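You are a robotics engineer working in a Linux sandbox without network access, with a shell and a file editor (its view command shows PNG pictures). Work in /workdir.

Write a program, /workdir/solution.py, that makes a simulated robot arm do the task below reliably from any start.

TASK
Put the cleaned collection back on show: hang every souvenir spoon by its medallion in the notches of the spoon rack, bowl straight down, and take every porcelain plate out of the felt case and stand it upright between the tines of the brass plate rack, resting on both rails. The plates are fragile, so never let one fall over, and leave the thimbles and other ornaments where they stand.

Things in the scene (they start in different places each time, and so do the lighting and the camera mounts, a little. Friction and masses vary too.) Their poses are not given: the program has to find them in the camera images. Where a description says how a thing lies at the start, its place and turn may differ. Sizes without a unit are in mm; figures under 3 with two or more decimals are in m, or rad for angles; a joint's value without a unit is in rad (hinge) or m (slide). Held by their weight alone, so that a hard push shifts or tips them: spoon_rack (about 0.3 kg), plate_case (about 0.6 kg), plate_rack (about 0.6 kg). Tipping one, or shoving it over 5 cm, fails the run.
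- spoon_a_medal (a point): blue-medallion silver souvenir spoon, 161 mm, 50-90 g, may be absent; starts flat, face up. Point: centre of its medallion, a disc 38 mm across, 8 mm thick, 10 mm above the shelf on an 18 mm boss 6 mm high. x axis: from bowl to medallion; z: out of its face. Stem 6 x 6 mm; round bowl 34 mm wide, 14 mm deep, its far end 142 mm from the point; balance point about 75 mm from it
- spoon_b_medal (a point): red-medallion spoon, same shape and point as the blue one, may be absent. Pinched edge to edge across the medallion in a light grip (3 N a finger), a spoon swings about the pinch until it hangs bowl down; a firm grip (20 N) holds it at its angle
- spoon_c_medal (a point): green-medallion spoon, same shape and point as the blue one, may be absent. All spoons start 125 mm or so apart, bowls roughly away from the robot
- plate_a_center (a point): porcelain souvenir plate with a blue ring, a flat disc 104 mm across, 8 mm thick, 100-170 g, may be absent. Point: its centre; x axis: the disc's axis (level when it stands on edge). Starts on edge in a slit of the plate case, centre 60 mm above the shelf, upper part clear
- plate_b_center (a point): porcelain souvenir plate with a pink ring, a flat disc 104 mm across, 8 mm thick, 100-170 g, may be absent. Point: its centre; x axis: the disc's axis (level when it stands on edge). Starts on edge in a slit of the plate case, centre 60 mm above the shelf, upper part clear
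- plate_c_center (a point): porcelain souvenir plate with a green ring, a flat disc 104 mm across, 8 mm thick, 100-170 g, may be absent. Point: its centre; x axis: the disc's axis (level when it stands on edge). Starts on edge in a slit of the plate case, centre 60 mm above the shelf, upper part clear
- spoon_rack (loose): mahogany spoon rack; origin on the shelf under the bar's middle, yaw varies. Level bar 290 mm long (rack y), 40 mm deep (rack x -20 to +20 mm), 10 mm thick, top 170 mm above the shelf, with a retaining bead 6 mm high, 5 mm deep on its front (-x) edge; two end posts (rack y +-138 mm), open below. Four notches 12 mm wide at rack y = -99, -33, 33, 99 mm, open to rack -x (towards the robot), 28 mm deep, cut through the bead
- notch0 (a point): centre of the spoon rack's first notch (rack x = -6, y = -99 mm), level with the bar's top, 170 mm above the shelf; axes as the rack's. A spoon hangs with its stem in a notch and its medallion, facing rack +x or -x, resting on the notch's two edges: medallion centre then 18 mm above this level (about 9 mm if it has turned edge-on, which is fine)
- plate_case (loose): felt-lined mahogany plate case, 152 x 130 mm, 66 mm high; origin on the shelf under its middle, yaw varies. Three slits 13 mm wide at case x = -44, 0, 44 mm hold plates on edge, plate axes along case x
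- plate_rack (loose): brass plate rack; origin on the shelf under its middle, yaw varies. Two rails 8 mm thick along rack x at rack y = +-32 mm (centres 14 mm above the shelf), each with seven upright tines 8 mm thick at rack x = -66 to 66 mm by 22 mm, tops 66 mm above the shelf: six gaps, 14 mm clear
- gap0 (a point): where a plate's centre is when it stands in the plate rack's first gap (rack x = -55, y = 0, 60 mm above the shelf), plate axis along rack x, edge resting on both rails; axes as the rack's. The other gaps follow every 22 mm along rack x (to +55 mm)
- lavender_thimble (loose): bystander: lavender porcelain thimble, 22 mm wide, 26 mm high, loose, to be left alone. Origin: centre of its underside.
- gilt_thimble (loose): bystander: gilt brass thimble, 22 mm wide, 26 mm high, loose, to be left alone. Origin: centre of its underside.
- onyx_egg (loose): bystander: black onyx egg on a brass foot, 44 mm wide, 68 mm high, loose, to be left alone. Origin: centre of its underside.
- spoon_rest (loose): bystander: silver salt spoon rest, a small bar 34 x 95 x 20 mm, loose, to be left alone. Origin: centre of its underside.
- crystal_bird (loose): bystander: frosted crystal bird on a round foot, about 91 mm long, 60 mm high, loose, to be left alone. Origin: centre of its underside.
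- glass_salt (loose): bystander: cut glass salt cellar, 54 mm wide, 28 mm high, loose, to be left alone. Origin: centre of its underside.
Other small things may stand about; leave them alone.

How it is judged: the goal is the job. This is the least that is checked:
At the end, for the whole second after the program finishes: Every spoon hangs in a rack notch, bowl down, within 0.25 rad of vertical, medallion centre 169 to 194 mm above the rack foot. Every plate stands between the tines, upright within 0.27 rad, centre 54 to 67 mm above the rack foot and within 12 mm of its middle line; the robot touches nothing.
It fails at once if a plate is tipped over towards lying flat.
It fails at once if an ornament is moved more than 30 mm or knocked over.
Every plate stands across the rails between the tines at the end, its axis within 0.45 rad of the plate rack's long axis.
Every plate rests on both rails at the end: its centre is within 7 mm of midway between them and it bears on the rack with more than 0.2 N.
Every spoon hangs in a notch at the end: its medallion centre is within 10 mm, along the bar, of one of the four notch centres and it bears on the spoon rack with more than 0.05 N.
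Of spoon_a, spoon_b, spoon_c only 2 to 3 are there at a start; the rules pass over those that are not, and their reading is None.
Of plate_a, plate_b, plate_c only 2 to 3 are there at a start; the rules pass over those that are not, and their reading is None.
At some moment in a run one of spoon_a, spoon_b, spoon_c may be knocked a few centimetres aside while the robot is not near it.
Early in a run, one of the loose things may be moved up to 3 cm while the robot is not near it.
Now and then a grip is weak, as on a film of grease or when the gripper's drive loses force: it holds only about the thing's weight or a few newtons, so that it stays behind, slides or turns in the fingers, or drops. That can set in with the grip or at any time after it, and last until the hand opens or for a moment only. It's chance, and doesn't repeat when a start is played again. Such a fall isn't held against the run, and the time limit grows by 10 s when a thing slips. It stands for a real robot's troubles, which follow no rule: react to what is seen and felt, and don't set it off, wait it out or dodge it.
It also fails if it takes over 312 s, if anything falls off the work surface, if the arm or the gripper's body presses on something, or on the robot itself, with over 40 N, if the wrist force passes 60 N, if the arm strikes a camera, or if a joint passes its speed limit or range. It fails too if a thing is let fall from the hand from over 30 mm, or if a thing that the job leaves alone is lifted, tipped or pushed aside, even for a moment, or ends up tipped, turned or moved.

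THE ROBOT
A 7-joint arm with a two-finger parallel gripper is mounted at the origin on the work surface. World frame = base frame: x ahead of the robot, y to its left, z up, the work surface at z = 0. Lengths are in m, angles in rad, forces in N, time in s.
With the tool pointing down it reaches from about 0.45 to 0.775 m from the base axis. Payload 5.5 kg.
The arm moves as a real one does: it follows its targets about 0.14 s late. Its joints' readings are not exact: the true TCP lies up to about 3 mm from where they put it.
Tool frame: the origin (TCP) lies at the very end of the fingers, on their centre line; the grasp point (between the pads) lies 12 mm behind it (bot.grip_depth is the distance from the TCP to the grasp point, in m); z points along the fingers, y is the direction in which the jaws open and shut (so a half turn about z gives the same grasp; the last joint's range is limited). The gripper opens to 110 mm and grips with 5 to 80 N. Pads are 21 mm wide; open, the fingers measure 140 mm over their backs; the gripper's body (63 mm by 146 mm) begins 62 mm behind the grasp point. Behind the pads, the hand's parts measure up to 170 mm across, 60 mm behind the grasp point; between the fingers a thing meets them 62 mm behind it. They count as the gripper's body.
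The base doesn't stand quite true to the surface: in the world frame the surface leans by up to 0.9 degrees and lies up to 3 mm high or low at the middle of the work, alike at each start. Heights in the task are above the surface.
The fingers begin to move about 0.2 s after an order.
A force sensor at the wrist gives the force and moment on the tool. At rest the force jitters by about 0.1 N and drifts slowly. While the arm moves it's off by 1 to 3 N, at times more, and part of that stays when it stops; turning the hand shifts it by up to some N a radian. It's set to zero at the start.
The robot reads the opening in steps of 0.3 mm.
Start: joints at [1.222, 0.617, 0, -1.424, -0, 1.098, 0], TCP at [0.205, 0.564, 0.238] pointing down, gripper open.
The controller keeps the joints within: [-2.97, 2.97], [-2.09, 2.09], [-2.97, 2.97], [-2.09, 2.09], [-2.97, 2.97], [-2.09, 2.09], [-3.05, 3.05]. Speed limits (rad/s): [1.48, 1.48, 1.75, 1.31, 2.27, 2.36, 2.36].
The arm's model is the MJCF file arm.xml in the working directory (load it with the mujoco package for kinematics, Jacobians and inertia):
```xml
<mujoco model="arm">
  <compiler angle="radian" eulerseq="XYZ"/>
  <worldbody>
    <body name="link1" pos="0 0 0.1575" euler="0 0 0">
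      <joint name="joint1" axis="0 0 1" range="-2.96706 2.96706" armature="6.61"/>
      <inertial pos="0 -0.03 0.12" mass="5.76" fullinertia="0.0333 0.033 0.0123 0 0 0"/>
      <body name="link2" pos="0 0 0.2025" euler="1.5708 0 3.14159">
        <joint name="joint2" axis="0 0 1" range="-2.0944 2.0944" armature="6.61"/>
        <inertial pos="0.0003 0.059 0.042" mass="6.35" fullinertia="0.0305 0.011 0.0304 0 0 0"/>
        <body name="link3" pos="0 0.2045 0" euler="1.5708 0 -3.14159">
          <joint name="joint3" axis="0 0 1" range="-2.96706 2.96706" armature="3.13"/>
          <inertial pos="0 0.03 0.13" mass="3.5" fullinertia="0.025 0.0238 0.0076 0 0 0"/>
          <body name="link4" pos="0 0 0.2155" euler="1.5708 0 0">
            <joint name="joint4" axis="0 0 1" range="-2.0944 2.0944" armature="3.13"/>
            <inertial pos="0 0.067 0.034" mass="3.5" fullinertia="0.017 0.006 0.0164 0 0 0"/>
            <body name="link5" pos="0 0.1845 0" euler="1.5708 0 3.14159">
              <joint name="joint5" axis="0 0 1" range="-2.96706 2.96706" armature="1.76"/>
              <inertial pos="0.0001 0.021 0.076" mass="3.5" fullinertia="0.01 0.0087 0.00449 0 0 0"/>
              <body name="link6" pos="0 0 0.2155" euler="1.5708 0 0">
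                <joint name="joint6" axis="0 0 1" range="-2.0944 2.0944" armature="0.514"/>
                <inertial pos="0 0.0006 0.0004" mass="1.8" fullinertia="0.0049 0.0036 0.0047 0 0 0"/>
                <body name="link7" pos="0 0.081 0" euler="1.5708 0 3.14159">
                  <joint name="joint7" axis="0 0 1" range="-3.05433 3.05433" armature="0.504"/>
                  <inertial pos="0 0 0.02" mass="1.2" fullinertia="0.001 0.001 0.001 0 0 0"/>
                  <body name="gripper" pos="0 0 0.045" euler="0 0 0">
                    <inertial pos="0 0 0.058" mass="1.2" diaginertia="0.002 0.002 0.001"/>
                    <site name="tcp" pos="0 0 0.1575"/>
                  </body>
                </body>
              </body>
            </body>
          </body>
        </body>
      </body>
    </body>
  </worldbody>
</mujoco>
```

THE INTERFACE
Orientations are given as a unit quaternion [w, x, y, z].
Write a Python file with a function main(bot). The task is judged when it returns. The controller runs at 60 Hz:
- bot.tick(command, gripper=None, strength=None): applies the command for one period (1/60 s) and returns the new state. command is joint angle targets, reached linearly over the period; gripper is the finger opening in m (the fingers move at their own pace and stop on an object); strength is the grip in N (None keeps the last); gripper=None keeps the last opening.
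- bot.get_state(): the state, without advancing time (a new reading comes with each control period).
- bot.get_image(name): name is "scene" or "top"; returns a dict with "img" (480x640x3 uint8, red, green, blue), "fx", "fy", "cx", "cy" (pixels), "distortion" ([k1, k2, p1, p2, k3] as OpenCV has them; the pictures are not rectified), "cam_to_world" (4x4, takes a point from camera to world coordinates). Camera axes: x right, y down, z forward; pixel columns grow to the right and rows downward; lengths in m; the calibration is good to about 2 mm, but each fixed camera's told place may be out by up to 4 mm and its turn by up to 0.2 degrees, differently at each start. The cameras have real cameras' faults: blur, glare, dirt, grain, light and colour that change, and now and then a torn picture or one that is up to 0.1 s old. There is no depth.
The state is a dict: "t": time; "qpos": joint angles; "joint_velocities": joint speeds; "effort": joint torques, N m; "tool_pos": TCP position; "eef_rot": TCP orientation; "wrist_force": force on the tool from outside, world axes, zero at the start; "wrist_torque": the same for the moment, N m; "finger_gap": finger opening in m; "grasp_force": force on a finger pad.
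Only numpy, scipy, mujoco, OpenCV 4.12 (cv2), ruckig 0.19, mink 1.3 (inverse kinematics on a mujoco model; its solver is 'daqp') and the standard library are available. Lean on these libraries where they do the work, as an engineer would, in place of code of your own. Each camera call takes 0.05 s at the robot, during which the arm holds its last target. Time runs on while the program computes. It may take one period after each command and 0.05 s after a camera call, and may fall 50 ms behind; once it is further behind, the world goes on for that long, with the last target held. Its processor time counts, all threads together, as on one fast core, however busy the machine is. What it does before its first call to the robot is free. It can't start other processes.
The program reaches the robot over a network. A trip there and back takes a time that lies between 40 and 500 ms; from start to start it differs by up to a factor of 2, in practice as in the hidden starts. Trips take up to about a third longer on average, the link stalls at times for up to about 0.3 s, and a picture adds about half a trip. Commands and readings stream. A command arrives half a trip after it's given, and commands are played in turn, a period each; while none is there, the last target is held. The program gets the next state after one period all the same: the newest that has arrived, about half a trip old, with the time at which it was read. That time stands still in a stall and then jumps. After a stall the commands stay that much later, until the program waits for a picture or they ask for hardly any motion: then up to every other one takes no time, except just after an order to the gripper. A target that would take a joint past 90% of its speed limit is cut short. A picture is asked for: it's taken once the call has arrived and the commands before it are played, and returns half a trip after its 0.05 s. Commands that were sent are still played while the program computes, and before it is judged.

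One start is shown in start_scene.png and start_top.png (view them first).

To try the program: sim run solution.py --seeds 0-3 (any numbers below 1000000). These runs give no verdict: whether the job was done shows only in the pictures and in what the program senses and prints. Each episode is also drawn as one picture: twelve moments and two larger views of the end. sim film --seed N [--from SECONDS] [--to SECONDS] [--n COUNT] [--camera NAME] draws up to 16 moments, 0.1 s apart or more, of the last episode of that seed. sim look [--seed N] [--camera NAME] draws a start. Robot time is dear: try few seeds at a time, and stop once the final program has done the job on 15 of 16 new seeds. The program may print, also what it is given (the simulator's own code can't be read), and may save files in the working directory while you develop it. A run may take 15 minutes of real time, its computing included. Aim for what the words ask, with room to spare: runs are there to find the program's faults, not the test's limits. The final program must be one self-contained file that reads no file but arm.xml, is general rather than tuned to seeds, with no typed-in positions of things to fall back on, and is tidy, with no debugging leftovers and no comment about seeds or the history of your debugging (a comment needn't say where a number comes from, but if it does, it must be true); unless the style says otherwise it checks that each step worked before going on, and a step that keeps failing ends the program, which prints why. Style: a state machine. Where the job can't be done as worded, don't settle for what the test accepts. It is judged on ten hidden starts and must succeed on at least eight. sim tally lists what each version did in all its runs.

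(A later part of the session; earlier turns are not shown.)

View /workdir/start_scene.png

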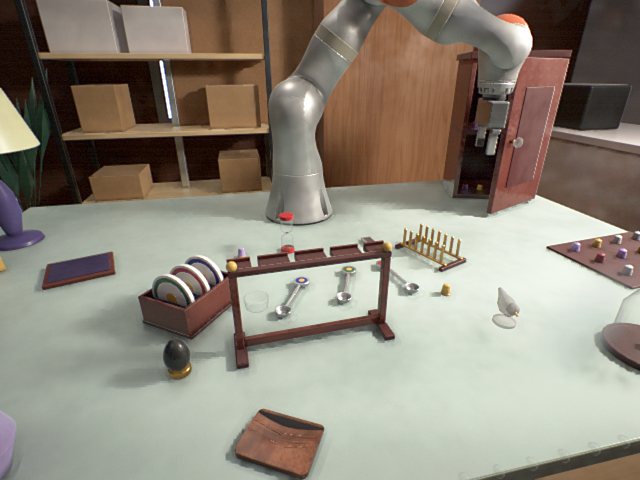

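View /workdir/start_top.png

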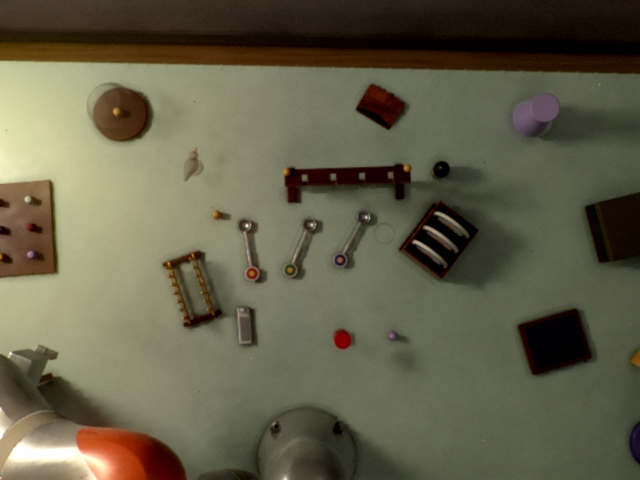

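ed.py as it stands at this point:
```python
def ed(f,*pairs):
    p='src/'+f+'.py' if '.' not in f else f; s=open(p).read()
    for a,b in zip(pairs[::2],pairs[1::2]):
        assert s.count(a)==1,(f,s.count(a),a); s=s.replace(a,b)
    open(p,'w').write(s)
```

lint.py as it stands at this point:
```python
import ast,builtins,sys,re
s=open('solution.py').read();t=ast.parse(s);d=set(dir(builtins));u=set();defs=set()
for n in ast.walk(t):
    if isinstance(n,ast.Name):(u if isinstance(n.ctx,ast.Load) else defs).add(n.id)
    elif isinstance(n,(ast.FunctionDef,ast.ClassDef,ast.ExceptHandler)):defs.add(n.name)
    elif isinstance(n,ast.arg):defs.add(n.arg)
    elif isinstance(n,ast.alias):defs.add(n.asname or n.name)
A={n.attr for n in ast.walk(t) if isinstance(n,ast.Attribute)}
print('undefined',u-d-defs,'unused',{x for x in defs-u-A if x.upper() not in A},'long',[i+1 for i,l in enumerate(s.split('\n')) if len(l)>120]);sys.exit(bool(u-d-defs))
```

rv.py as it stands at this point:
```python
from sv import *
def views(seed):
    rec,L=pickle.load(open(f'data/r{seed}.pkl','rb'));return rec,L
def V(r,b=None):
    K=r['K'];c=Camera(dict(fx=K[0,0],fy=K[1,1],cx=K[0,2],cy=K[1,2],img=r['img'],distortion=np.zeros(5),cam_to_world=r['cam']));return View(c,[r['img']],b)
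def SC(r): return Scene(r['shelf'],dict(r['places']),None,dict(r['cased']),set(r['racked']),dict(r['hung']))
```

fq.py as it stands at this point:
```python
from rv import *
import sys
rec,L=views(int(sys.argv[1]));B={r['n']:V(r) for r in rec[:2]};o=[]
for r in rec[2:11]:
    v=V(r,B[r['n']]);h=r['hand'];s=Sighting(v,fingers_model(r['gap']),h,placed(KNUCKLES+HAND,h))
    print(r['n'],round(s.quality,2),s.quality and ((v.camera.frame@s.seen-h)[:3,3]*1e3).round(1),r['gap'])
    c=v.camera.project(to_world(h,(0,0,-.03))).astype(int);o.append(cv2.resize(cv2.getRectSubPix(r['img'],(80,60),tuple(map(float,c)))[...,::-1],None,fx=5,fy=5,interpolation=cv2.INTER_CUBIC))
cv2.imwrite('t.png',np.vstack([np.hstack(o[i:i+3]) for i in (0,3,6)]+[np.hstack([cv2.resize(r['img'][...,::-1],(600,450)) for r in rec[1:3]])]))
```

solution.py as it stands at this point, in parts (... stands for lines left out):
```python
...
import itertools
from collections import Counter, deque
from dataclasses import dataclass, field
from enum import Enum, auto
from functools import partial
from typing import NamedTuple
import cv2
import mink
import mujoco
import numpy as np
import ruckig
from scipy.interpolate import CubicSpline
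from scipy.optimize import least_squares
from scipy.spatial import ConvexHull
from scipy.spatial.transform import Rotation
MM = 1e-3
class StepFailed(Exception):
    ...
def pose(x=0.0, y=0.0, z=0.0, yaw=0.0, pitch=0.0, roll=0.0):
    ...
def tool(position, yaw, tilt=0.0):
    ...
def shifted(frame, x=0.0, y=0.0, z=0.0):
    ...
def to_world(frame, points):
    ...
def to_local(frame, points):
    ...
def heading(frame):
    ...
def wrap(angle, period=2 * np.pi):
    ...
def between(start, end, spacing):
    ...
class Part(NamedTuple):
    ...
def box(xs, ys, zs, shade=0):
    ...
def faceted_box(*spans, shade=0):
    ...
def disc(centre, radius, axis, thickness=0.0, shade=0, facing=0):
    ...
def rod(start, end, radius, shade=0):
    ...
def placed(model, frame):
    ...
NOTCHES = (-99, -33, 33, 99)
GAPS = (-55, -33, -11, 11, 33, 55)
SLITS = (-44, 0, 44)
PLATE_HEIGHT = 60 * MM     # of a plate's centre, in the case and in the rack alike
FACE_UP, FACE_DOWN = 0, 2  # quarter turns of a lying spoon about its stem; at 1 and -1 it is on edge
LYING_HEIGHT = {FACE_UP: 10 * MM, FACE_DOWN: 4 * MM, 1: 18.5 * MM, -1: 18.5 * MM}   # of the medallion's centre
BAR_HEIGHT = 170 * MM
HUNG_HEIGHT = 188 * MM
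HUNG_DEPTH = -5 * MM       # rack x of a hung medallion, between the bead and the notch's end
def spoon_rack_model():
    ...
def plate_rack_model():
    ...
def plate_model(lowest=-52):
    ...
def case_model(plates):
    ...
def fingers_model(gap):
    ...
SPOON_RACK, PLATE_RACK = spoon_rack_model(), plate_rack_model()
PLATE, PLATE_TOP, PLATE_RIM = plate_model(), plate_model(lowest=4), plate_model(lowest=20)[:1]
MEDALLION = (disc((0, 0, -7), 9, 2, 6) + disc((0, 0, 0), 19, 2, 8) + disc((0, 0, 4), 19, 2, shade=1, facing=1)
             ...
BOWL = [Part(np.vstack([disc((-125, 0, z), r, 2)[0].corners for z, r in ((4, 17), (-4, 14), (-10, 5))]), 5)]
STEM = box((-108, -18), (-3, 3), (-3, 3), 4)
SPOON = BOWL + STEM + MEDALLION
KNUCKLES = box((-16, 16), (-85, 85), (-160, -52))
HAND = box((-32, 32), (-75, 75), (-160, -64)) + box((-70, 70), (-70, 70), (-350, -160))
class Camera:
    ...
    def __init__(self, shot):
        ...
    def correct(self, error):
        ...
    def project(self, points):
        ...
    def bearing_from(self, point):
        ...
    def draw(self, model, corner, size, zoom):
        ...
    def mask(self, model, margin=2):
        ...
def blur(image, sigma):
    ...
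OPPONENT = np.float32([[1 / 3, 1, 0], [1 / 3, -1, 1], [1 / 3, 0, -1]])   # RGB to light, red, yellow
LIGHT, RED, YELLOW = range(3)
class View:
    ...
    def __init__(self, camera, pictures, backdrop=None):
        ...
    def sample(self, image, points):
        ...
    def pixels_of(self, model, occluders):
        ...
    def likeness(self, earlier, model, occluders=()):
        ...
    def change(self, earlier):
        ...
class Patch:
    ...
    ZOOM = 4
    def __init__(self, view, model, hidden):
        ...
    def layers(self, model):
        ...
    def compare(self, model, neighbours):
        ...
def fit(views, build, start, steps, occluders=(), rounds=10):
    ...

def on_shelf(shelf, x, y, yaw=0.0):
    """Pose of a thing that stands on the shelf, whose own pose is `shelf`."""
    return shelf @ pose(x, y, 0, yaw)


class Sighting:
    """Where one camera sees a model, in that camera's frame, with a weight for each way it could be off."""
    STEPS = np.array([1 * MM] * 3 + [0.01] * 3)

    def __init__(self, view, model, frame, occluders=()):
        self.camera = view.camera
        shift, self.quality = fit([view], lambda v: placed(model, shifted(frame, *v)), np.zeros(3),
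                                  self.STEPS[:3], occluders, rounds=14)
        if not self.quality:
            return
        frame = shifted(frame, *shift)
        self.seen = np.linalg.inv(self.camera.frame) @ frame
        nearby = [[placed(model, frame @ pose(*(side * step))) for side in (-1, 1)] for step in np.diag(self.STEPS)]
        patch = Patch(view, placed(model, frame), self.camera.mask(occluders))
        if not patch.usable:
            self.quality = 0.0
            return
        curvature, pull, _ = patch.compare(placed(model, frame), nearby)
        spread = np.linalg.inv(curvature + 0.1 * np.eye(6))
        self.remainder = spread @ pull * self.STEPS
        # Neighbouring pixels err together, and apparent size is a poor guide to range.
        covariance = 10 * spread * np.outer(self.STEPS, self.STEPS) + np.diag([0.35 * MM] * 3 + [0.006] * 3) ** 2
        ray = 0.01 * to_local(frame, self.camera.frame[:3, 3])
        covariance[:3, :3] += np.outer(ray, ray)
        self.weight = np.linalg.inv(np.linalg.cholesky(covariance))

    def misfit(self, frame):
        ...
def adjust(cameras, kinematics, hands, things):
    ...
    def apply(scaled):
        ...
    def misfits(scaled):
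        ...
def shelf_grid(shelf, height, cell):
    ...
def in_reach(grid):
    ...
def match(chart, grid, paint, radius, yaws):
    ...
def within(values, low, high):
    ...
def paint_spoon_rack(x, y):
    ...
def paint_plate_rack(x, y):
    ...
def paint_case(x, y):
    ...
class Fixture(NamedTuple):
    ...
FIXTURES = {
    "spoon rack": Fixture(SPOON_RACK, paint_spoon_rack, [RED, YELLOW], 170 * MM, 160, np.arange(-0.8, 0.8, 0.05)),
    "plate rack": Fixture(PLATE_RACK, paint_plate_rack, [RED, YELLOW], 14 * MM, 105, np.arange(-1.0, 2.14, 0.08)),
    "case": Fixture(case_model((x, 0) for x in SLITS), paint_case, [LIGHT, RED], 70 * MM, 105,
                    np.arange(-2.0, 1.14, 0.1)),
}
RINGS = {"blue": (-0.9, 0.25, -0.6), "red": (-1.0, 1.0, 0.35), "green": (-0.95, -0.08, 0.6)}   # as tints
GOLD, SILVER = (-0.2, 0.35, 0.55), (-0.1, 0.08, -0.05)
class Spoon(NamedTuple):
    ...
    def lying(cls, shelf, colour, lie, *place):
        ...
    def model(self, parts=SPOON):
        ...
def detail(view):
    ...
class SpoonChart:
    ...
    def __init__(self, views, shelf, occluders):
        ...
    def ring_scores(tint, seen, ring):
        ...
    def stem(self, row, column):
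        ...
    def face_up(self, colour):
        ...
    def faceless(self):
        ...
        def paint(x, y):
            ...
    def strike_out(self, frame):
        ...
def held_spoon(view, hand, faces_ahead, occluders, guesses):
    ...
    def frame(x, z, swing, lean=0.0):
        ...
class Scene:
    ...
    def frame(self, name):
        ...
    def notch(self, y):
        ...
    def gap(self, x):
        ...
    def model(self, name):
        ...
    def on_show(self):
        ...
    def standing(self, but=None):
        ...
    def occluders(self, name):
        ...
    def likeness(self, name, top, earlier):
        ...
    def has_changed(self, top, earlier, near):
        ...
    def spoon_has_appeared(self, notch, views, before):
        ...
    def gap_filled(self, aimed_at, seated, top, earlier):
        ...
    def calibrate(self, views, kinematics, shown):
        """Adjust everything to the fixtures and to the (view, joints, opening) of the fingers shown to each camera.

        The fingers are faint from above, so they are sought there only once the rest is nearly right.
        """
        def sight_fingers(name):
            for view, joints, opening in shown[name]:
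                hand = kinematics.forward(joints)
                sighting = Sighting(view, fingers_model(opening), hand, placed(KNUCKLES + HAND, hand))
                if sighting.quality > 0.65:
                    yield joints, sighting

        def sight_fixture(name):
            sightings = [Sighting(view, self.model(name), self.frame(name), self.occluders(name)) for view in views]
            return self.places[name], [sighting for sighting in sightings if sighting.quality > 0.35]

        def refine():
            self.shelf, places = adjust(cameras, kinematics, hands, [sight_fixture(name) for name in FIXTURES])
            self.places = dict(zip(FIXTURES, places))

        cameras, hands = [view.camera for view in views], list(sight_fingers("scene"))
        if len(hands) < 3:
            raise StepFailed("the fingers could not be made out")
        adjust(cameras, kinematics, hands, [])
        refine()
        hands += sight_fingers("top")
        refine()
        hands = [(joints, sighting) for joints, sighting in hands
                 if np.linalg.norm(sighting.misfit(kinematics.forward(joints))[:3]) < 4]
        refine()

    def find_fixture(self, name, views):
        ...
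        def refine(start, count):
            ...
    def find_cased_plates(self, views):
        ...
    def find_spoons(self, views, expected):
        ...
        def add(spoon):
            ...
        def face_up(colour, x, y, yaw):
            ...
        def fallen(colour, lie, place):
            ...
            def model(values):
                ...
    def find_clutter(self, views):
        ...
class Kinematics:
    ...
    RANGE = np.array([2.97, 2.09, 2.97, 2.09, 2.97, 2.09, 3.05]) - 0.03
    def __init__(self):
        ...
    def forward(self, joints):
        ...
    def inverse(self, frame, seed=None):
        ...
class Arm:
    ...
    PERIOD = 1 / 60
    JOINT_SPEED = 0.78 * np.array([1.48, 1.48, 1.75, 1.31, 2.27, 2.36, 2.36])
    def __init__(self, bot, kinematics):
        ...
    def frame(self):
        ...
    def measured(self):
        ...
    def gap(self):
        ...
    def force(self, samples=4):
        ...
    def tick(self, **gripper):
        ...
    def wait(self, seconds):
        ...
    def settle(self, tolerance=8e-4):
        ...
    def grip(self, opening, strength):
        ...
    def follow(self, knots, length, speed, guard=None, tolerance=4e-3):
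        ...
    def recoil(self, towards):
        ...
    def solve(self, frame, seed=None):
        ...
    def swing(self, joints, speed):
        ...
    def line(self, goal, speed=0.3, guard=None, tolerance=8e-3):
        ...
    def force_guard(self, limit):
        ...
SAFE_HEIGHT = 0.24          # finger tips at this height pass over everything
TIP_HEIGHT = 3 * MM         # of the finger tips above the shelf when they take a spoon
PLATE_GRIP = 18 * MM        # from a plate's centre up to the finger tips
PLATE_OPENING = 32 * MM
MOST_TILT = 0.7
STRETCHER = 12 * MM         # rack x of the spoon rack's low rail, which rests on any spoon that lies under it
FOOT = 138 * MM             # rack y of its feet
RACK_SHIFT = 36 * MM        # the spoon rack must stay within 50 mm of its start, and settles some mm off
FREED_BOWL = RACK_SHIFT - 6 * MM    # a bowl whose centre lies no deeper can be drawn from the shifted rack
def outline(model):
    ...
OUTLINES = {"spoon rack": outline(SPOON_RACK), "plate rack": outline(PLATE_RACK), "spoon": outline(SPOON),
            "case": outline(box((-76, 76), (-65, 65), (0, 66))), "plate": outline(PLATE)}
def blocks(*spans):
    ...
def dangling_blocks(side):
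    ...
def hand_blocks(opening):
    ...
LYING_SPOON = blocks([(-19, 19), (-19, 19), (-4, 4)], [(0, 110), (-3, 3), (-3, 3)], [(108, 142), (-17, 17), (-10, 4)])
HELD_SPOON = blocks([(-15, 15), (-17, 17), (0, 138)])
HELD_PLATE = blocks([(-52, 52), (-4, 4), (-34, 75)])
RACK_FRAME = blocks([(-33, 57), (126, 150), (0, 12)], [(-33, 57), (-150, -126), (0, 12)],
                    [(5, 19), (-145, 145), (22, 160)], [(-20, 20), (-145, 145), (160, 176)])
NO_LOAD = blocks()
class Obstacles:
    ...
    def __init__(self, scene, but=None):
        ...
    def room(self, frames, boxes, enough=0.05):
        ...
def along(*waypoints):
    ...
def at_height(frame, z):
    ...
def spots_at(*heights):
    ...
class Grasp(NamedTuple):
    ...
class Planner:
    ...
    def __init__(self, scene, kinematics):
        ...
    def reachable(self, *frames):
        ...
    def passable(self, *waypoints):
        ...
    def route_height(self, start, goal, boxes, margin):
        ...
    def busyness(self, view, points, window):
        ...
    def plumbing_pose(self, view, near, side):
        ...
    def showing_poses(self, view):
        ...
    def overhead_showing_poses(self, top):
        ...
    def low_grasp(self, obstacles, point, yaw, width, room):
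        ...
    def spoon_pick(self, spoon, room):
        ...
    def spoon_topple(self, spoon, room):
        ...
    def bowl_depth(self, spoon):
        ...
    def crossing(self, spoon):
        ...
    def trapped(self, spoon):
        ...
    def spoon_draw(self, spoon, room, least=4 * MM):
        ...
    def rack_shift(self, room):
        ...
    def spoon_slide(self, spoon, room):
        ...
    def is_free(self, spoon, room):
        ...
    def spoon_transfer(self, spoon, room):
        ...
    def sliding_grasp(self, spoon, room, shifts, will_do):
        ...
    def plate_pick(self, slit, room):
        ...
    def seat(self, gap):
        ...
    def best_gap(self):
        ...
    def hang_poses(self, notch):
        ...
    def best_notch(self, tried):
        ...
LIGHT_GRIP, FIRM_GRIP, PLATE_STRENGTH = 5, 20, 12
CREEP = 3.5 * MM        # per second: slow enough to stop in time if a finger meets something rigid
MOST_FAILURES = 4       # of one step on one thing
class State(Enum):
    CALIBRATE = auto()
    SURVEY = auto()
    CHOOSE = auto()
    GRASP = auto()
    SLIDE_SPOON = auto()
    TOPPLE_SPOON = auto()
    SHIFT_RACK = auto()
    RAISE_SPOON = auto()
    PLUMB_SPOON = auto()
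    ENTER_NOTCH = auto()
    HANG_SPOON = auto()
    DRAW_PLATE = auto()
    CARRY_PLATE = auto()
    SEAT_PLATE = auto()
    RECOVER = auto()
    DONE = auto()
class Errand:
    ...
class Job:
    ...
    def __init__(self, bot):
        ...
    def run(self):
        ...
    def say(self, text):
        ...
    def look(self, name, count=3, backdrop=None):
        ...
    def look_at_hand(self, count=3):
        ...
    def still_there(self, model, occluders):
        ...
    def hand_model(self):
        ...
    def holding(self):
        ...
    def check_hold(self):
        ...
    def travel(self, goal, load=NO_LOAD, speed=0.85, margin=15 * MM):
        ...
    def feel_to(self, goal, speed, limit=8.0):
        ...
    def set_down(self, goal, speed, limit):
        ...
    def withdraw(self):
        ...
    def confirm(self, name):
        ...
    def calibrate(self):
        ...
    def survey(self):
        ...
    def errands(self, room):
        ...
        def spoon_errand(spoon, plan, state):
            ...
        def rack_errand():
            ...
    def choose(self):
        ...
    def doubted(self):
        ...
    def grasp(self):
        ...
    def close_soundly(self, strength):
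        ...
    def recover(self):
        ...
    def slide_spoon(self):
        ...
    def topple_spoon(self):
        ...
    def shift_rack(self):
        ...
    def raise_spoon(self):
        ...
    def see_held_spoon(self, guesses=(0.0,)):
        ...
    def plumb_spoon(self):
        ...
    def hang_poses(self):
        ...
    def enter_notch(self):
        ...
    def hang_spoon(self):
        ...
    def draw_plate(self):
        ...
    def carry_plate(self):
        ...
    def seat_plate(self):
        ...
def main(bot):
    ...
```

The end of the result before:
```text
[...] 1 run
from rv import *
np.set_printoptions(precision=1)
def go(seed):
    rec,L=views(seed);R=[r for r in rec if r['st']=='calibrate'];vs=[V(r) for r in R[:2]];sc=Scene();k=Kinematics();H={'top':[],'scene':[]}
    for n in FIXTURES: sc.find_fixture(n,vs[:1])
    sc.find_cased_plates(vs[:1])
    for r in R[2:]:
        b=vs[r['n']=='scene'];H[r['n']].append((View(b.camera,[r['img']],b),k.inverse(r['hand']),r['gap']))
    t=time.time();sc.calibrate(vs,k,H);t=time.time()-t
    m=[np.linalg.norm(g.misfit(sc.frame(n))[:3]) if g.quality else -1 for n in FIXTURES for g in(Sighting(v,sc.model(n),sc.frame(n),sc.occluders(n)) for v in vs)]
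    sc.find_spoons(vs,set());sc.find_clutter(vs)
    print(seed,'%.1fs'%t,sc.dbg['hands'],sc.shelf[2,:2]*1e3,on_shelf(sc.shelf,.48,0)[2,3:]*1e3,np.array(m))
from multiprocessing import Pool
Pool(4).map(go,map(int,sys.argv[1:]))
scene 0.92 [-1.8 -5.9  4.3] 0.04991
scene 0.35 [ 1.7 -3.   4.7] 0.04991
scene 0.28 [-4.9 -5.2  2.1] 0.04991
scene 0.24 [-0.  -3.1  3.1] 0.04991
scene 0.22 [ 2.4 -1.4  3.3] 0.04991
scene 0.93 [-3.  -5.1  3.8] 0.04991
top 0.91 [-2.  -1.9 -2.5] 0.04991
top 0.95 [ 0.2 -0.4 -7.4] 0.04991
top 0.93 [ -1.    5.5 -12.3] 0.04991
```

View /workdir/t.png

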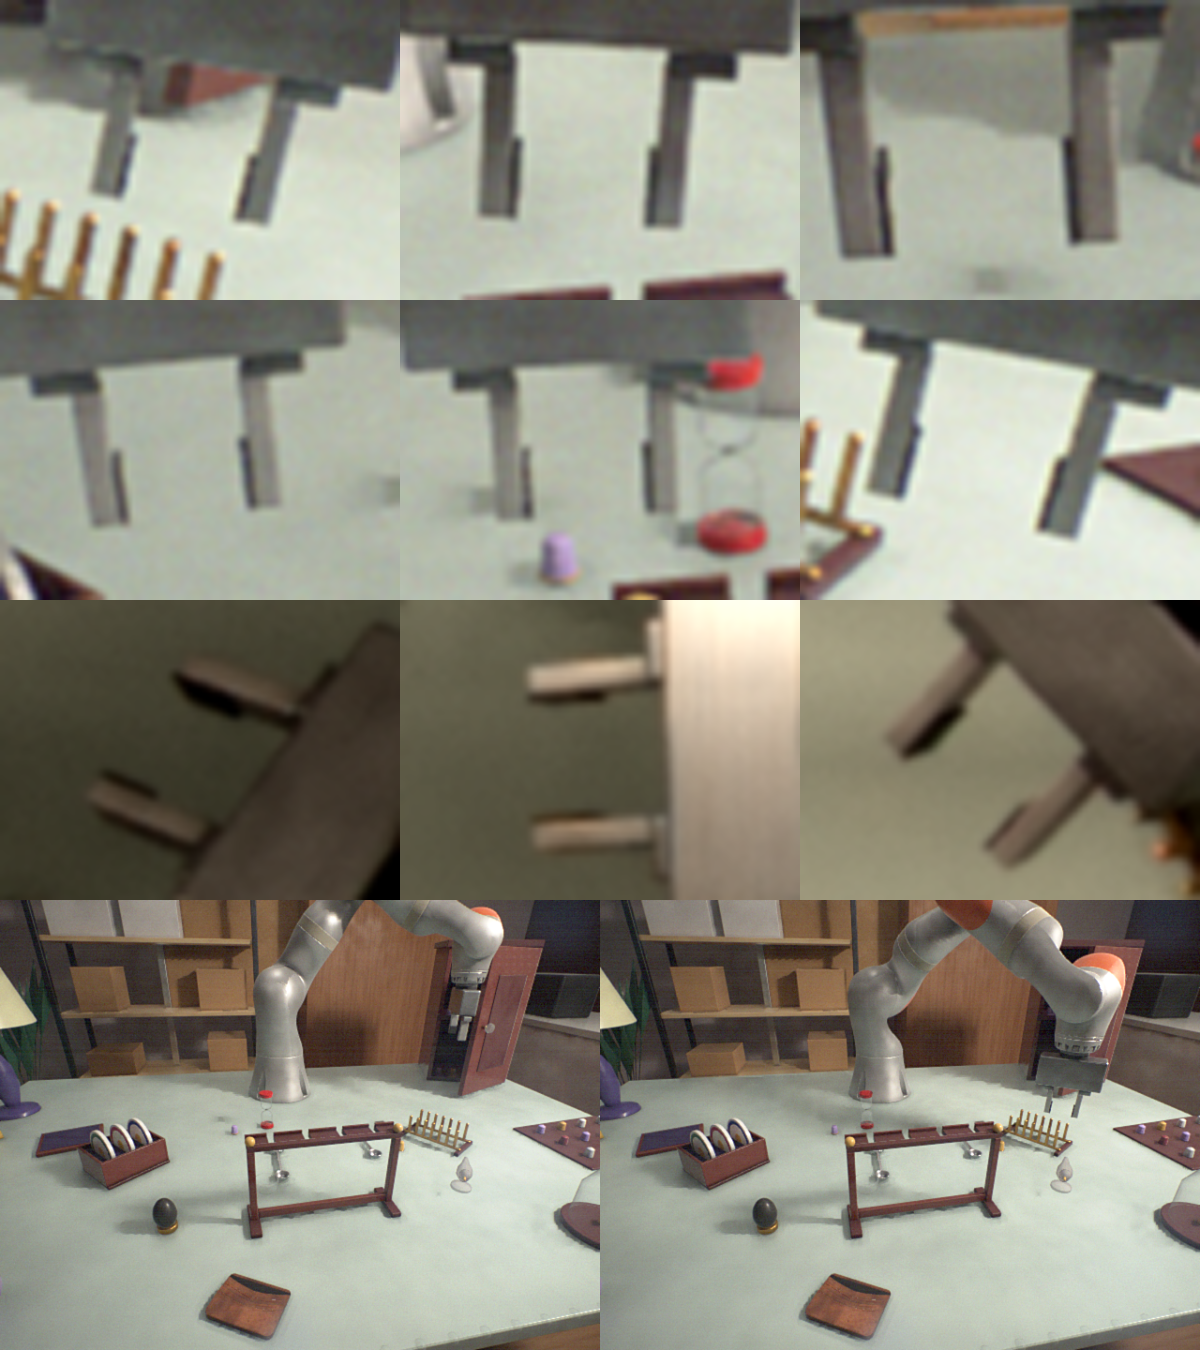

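```bash
cd /workdir && python - <<'E'
from ed import ed
ed('40_survey','''                sighting = Sighting(view, fingers_model(opening), hand, placed(KNUCKLES + HAND, hand))
''','''                starts = [hand @ pose(y=aside * MM) for aside in (0, 6, -6)]   # they may be off by half their width
                sighting = max((Sighting(view, fingers_model(opening), start, placed(KNUCKLES + HAND, hand))
                                for start in starts), key=lambda found: found.quality)
''')
E
cat src/*.py | grep -v '#DBG' > solution.py; cat src/*.py dev.txt > dev.py; python lint.py; head -5 sv.py; export OMP_NUM_THREADS=1 OPENBLAS_NUM_THREADS=1; cat > rc2.py <<'E'
from rv import *
np.set_printoptions(precision=1)
def go(seed):
  rec,L=views(seed);out=[];ref=None
  for e in [(0,0,0),(0,4,0),(0,-4,0),(0,0,4),(0,0,-4)]:
    R=[dict(r,cam=shifted(r['cam'],*np.array(e)*MM*(r['n']=='scene'))) for r in rec if r['st']=='calibrate'];vs=[V(r) for r in R[:2]];sc=Scene();k=Kinematics();H={'top':[],'scene':[]}
    for n in FIXTURES: sc.find_fixture(n,vs[:1])
    sc.find_cased_plates(vs[:1])
    for r in R[2:]:
        b=vs[r['n']=='scene'];H[r['n']].append((View(b.camera,[r['img']],b),k.inverse(r['hand']),r['gap']))
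    t=time.time()
    try:sc.calibrate(vs,k,H)
    except StepFailed: out.append('FAIL');continue
    t=time.time()-t;P=np.array([sc.frame(n)[:3,3] for n in FIXTURES]);ref=P if ref is None else ref
    out.append('%d/%.1f'%(sc.dbg['hands'],np.abs(P-ref).max()*1e3))
  print(seed,'%.1fs'%t,out,sc.shelf[2,:2]*1e3,on_shelf(sc.shelf,.48,0)[2,3:]*1e3)
from multiprocessing import Pool
Pool(4).map(go,map(int,sys.argv[1:]))
E
python rc2.py 216 203 100 101 102 103 104 105 106 107 43 33
```

```text
undefined set() unused {'__init__', '_', 'main'} long []
import glob,pickle,time,sys
for f in sorted(glob.glob('src/*.py')): exec(open(f).read())
cv2.setNumThreads(1)
np.set_printoptions(linewidth=200,suppress=True,precision=3)
def overlay(sc,v):
203 4.9s ['7/0.0', '7/0.4', '7/0.1', '8/0.9', '7/0.4'] [-1.3  6.6] [0.]
104 4.7s ['9/0.0', '9/0.3', '9/0.6', '9/0.4', '9/0.4'] [-4.1  6.4] [0.2]
106 4.8s ['9/0.0', '9/0.6', '9/0.4', '9/0.2', '9/0.5'] [-5.5  6.6] [0.4]
100 4.5s ['9/0.0', '9/0.5', '9/0.6', '9/0.2', '9/0.5'] [-4.5  7.9] [0.5]
102 4.5s ['9/0.0', '9/0.5', '9/0.3', '9/0.4', '9/0.5'] [-1.2 10.9] [0.4]
107 4.7s ['8/0.0', '8/0.6', '8/0.4', '8/0.3', '8/0.3'] [-4.4  8.2] [0.6]
216 4.8s ['9/0.0', '9/0.3', '9/0.2', '9/0.4', '9/0.3'] [-5.9  8.7] [1.]
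103 4.9s ['9/0.0', '9/0.6', '9/0.3', '9/0.3', '9/0.7'] [-5.2  8.3] [0.3]
33 4.4s ['9/0.0', '9/0.6', '9/0.4', '9/0.6', '9/0.3'] [0.3 6.1] [0.5]
101 4.7s ['9/0.0', '9/0.2', '9/0.7', '9/0.4', '9/0.3'] [-3.4  9.1] [0.4]
105 6.2s ['7/0.0', '7/1.2', '7/0.3', '9/16.1', '7/0.4'] [ 6.4 10.7] [2.1]
43 5.3s ['9/0.0', '9/0.4', '9/0.3', '9/0.3', '9/0.5'] [-2.4  8.5] [1.1]
```

```bash
cd /workdir && export OMP_NUM_THREADS=1 OPENBLAS_NUM_THREADS=1; python fq.py 105; sed "s/^    out.append('%d.*/    print(e,sc.dbg,(P*1e3).ravel(),sc.shelf[2,:2]*1e3,[(round(g.quality,2),round(np.linalg.norm(g.misfit(sc.frame(n))[:3]),1) if g.quality else -1) for n in FIXTURES for g in(Sighting(v,sc.model(n),sc.frame(n),sc.occluders(n)) for v in vs)].__repr__().replace('np.float64',''))/" rc2.py > rc3.py; python rc3.py 105
```

View /workdir/t.png

```text
scene 0.93 [-3.8 -0.8  4.9] 0.04991
scene 0.94 [-2.6 -2.7  5.8] 0.04991
scene 0.96 [-1.2 -3.5  6.9] 0.04991
scene 0.89 [-2.1 -4.4  7.4] 0.04991
scene 0.95 [-5.9 -4.1  4.1] 0.04991
scene 0.93 [-5.9  1.3  3.7] 0.04991
top 0.85 [3.9 5.9 0. ] 0.04991
top 0.46 [-2.6  0.5 -3.1] 0.04991
top 0.57 [ 2.  -0.2 -7.7] 0.04991
(0, 0, 0) {'hands': 7} [ 626.7   91.3    4.1  582.9  372.8    6.9  548.8 -379.4   -1.6] [ 6.8 11. ] [((0.89), (9.4)), ((0.75), (10.5)), ((0.6), (9.7)), ((0.58), (5.4)), ((0.88), (0.9)), ((0.7), (1.4))]
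(0, 4, 0) {'hands': 7} [ 626.1   91.8    3.8  582.1  374.     6.4  549.1 -379.    -1.7] [ 7.  10.4] [((0.9), (8.9)), ((0.75), (9.8)), ((0.6), (12.2)), ((0.58), (5.0)), ((0.88), (0.2)), ((0.7), (1.4))]
(0, -4, 0) {'hands': 7} [ 626.4   91.2    4.   582.7  373.1    6.8  548.7 -379.6   -1.6] [ 6.2 10.9] [((0.89), (9.1)), ((0.75), (10.3)), ((0.6), (10.7)), ((0.58), (5.5)), ((0.88), (0.3)), ((0.7), (1.2))]
(0, 0, 4) {'hands': 9} [ 619.9   89.2    1.3  566.8  362.8    4.2  545.6 -382.    -3.8] [ 1.3 10.8] [((0.89), (0.4)), ((0.75), (0.8)), ((0.6), (0.6)), ((0.79), (1.0)), ((0.88), (0.4)), ((0.7), (0.7))]
(0, 0, -4) {'hands': 7} [ 626.5   91.4    4.   582.5  373.     6.7  548.8 -379.2   -1.6] [ 6.4 10.7] [((0.89), (9.1)), ((0.75), (10.8)), ((0.6), (10.2)), ((0.58), (5.1)), ((0.88), (0.2)), ((0.7), (1.2))]
105 9.1s [] [ 6.4 10.7] [2.1]
```

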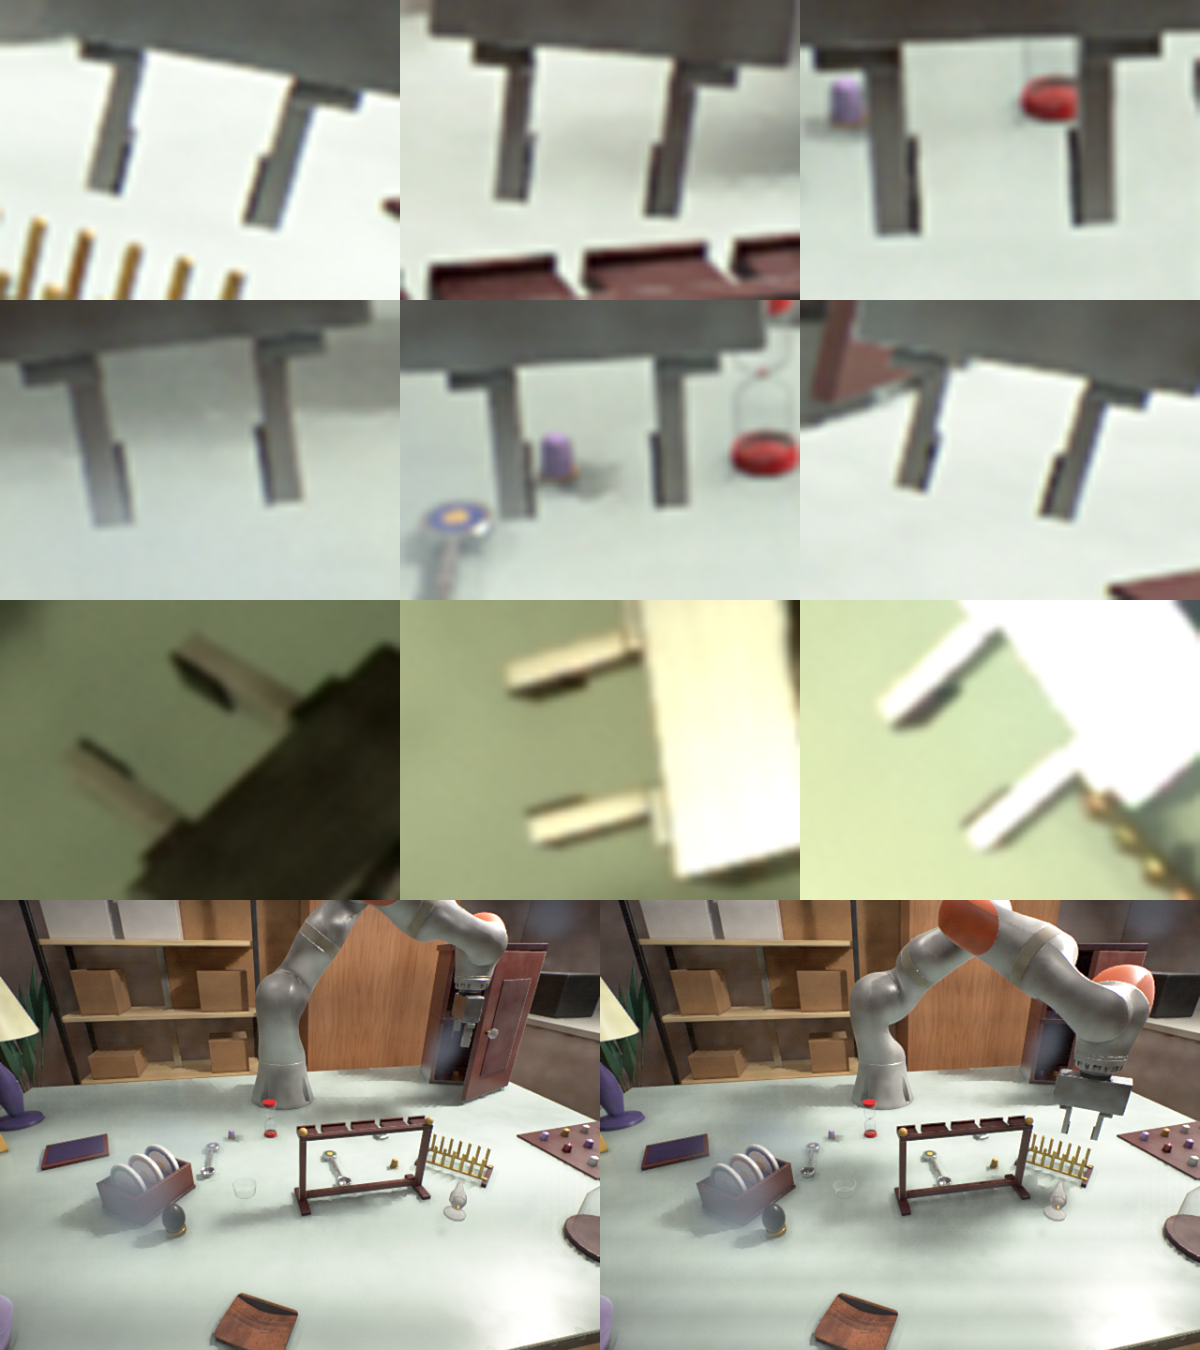

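```bash
cd /workdir && python - <<'E'
from ed import ed
ed('30_calib','''    """Where one camera sees a model, in that camera's frame, with a weight for each way it could be off."""
''','''    """Where one camera sees a model, in that camera's frame, with a weight for each way it could be off.

    Thin or repeated parts invite a false match, so the search can also start from `aside` to either side.
    """
''','''frame, occluders=()):
        self.camera = view.camera
        shift, self.quality = fit([view], lambda v: placed(model, shifted(frame, *v)), np.zeros(3),
                                  self.STEPS[:3], occluders, rounds=14)
''','''frame, occluders=(), aside=None):
        self.camera = view.camera
        fits = [fit([view], lambda v: placed(model, shifted(frame, *v)), start, self.STEPS[:3], occluders, rounds=14)
                for start in [np.zeros(3)] + ([] if aside is None else [aside, -aside])]
        shift, self.quality = max(fits, key=lambda result: result[1])
''')
ed('40_survey','''                starts = [hand @ pose(y=aside * MM) for aside in (0, 6, -6)]   # they may be off by half their width
                sighting = max((Sighting(view, fingers_model(opening), start, placed(KNUCKLES + HAND, hand))
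                                for start in starts), key=lambda found: found.quality)
''','''                sighting = Sighting(view, fingers_model(opening), hand, placed(KNUCKLES + HAND, hand),
                                    6 * MM * hand[:3, 1])
''','''        def sight_fixture(name):
            sightings = [Sighting(view, self.model(name), self.frame(name), self.occluders(name)) for view in views]
''','''        def sight_fixture(name, widely):
            frame = self.frame(name)
            asides = None, 16 * MM * frame[:3, 0] if widely and name == "plate rack" else None
            sightings = [Sighting(view, self.model(name), frame, self.occluders(name), aside)
                         for view, aside in zip(views, asides)]
''','''        def refine():
            self.shelf, places = adjust(cameras, kinematics, hands, [sight_fixture(name) for name in FIXTURES])
            self.places = dict(zip(FIXTURES, places))
''','''        def refine(widely=False):
            """Returns the typical misfit that is left."""
            things = [sight_fixture(name, widely) for name in FIXTURES]
            self.shelf, places = adjust(cameras, kinematics, hands, things)
            self.places = dict(zip(FIXTURES, places))
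            return np.median([np.linalg.norm(sighting.misfit(self.frame(name))[:3])
                              for name, (_, sightings) in zip(FIXTURES, things) for sighting in sightings])
''','''        refine()
        hands += sight''','''        refine(widely=True)
        hands += sight''','''< 4]
        refine()
''','''< 4]
        self.dbg['mis'] = round(float(refine()), 1)  #DBG
        if refine() > 4:
            raise StepFailed("the two cameras do not agree")
''')
E
cat src/*.py | grep -v '#DBG' > solution.py; python lint.py; export OMP_NUM_THREADS=1 OPENBLAS_NUM_THREADS=1; sed -i "s|'%d/%.1f'%(sc.dbg\['hands'\],|'%d/%.1f/%.1f'%(sc.dbg['hands'],sc.dbg['mis'],|" rc2.py; python rc2.py 105 216 203 100 101 102 103 104 106 107 43 33 1 8; sed -i "/dbg\['mis'\]/d" src/40_survey.py
```

```text
undefined set() unused {'main', '_', '__init__'} long []
203 9.0s ['7/0.7/0.0', '7/0.5/0.4', '7/0.9/0.2', '8/0.8/1.0', '7/0.7/0.3'] [0.1 6.4] [-0.1]
102 8.1s ['9/0.6/0.0', '9/0.8/0.5', '9/0.8/0.2', '9/0.7/0.2', '9/0.9/0.5'] [-1.1 10.7] [0.5]
107 6.9s ['8/1.1/0.0', '8/1.1/0.6', '8/1.0/0.5', '8/1.0/0.3', '8/1.1/0.3'] [-3.9  8.5] [0.6]
216 7.3s ['9/1.0/0.0', '9/1.0/0.2', '9/1.0/0.3', '9/0.9/0.4', '9/1.0/0.6'] [-6.   8.5] [1.]
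103 9.4s ['9/0.9/0.0', '9/0.9/0.5', '9/1.0/0.5', '9/0.9/0.4', '9/1.0/0.4'] [-5.9  8. ] [0.5]
33 8.5s ['9/0.7/0.0', '9/0.7/0.5', '9/0.7/0.5', '9/0.7/0.6', '9/0.7/0.4'] [1.3 6.4] [0.4]
100 8.5s ['9/0.5/0.0', '9/0.6/0.5', '9/0.5/0.6', '9/0.6/0.3', '9/0.5/0.4'] [-4.5  8.1] [0.4]
101 7.3s ['9/0.7/0.0', '9/0.8/0.3', '9/0.7/0.5', '9/0.7/0.2', '9/0.8/0.3'] [-3.5  9.1] [0.4]
106 8.2s ['9/0.6/0.0', '9/0.7/0.7', '9/0.7/0.4', '9/0.7/0.2', '9/0.7/0.3'] [-5.9  6.1] [0.5]
8 5.9s ['9/0.7/0.0', '9/0.7/0.5', '9/0.6/0.6', '9/0.7/0.4', '9/0.6/0.3'] [-0.9  7.5] [0.2]
105 8.3s ['9/0.7/0.0', '9/0.7/0.7', '9/0.8/0.4', '9/0.6/0.4', '9/0.8/0.3'] [ 0.1 10.9] [0.1]
104 9.7s ['9/0.8/0.0', '9/0.7/0.5', '9/0.8/0.5', '9/0.8/0.5', '9/1.0/0.4'] [-3.7  6.8] [0.2]
43 6.3s ['9/0.7/0.0', '9/0.8/0.5', '9/0.7/0.4', '9/0.7/0.3', '9/0.7/0.3'] [-2.4  8.7] [1.2]
1 9.2s ['9/0.9/0.0', '9/1.0/0.5', '9/0.9/0.3', '9/0.9/0.3', '9/1.0/0.3'] [-4.2  7.4] [-0.1]
```

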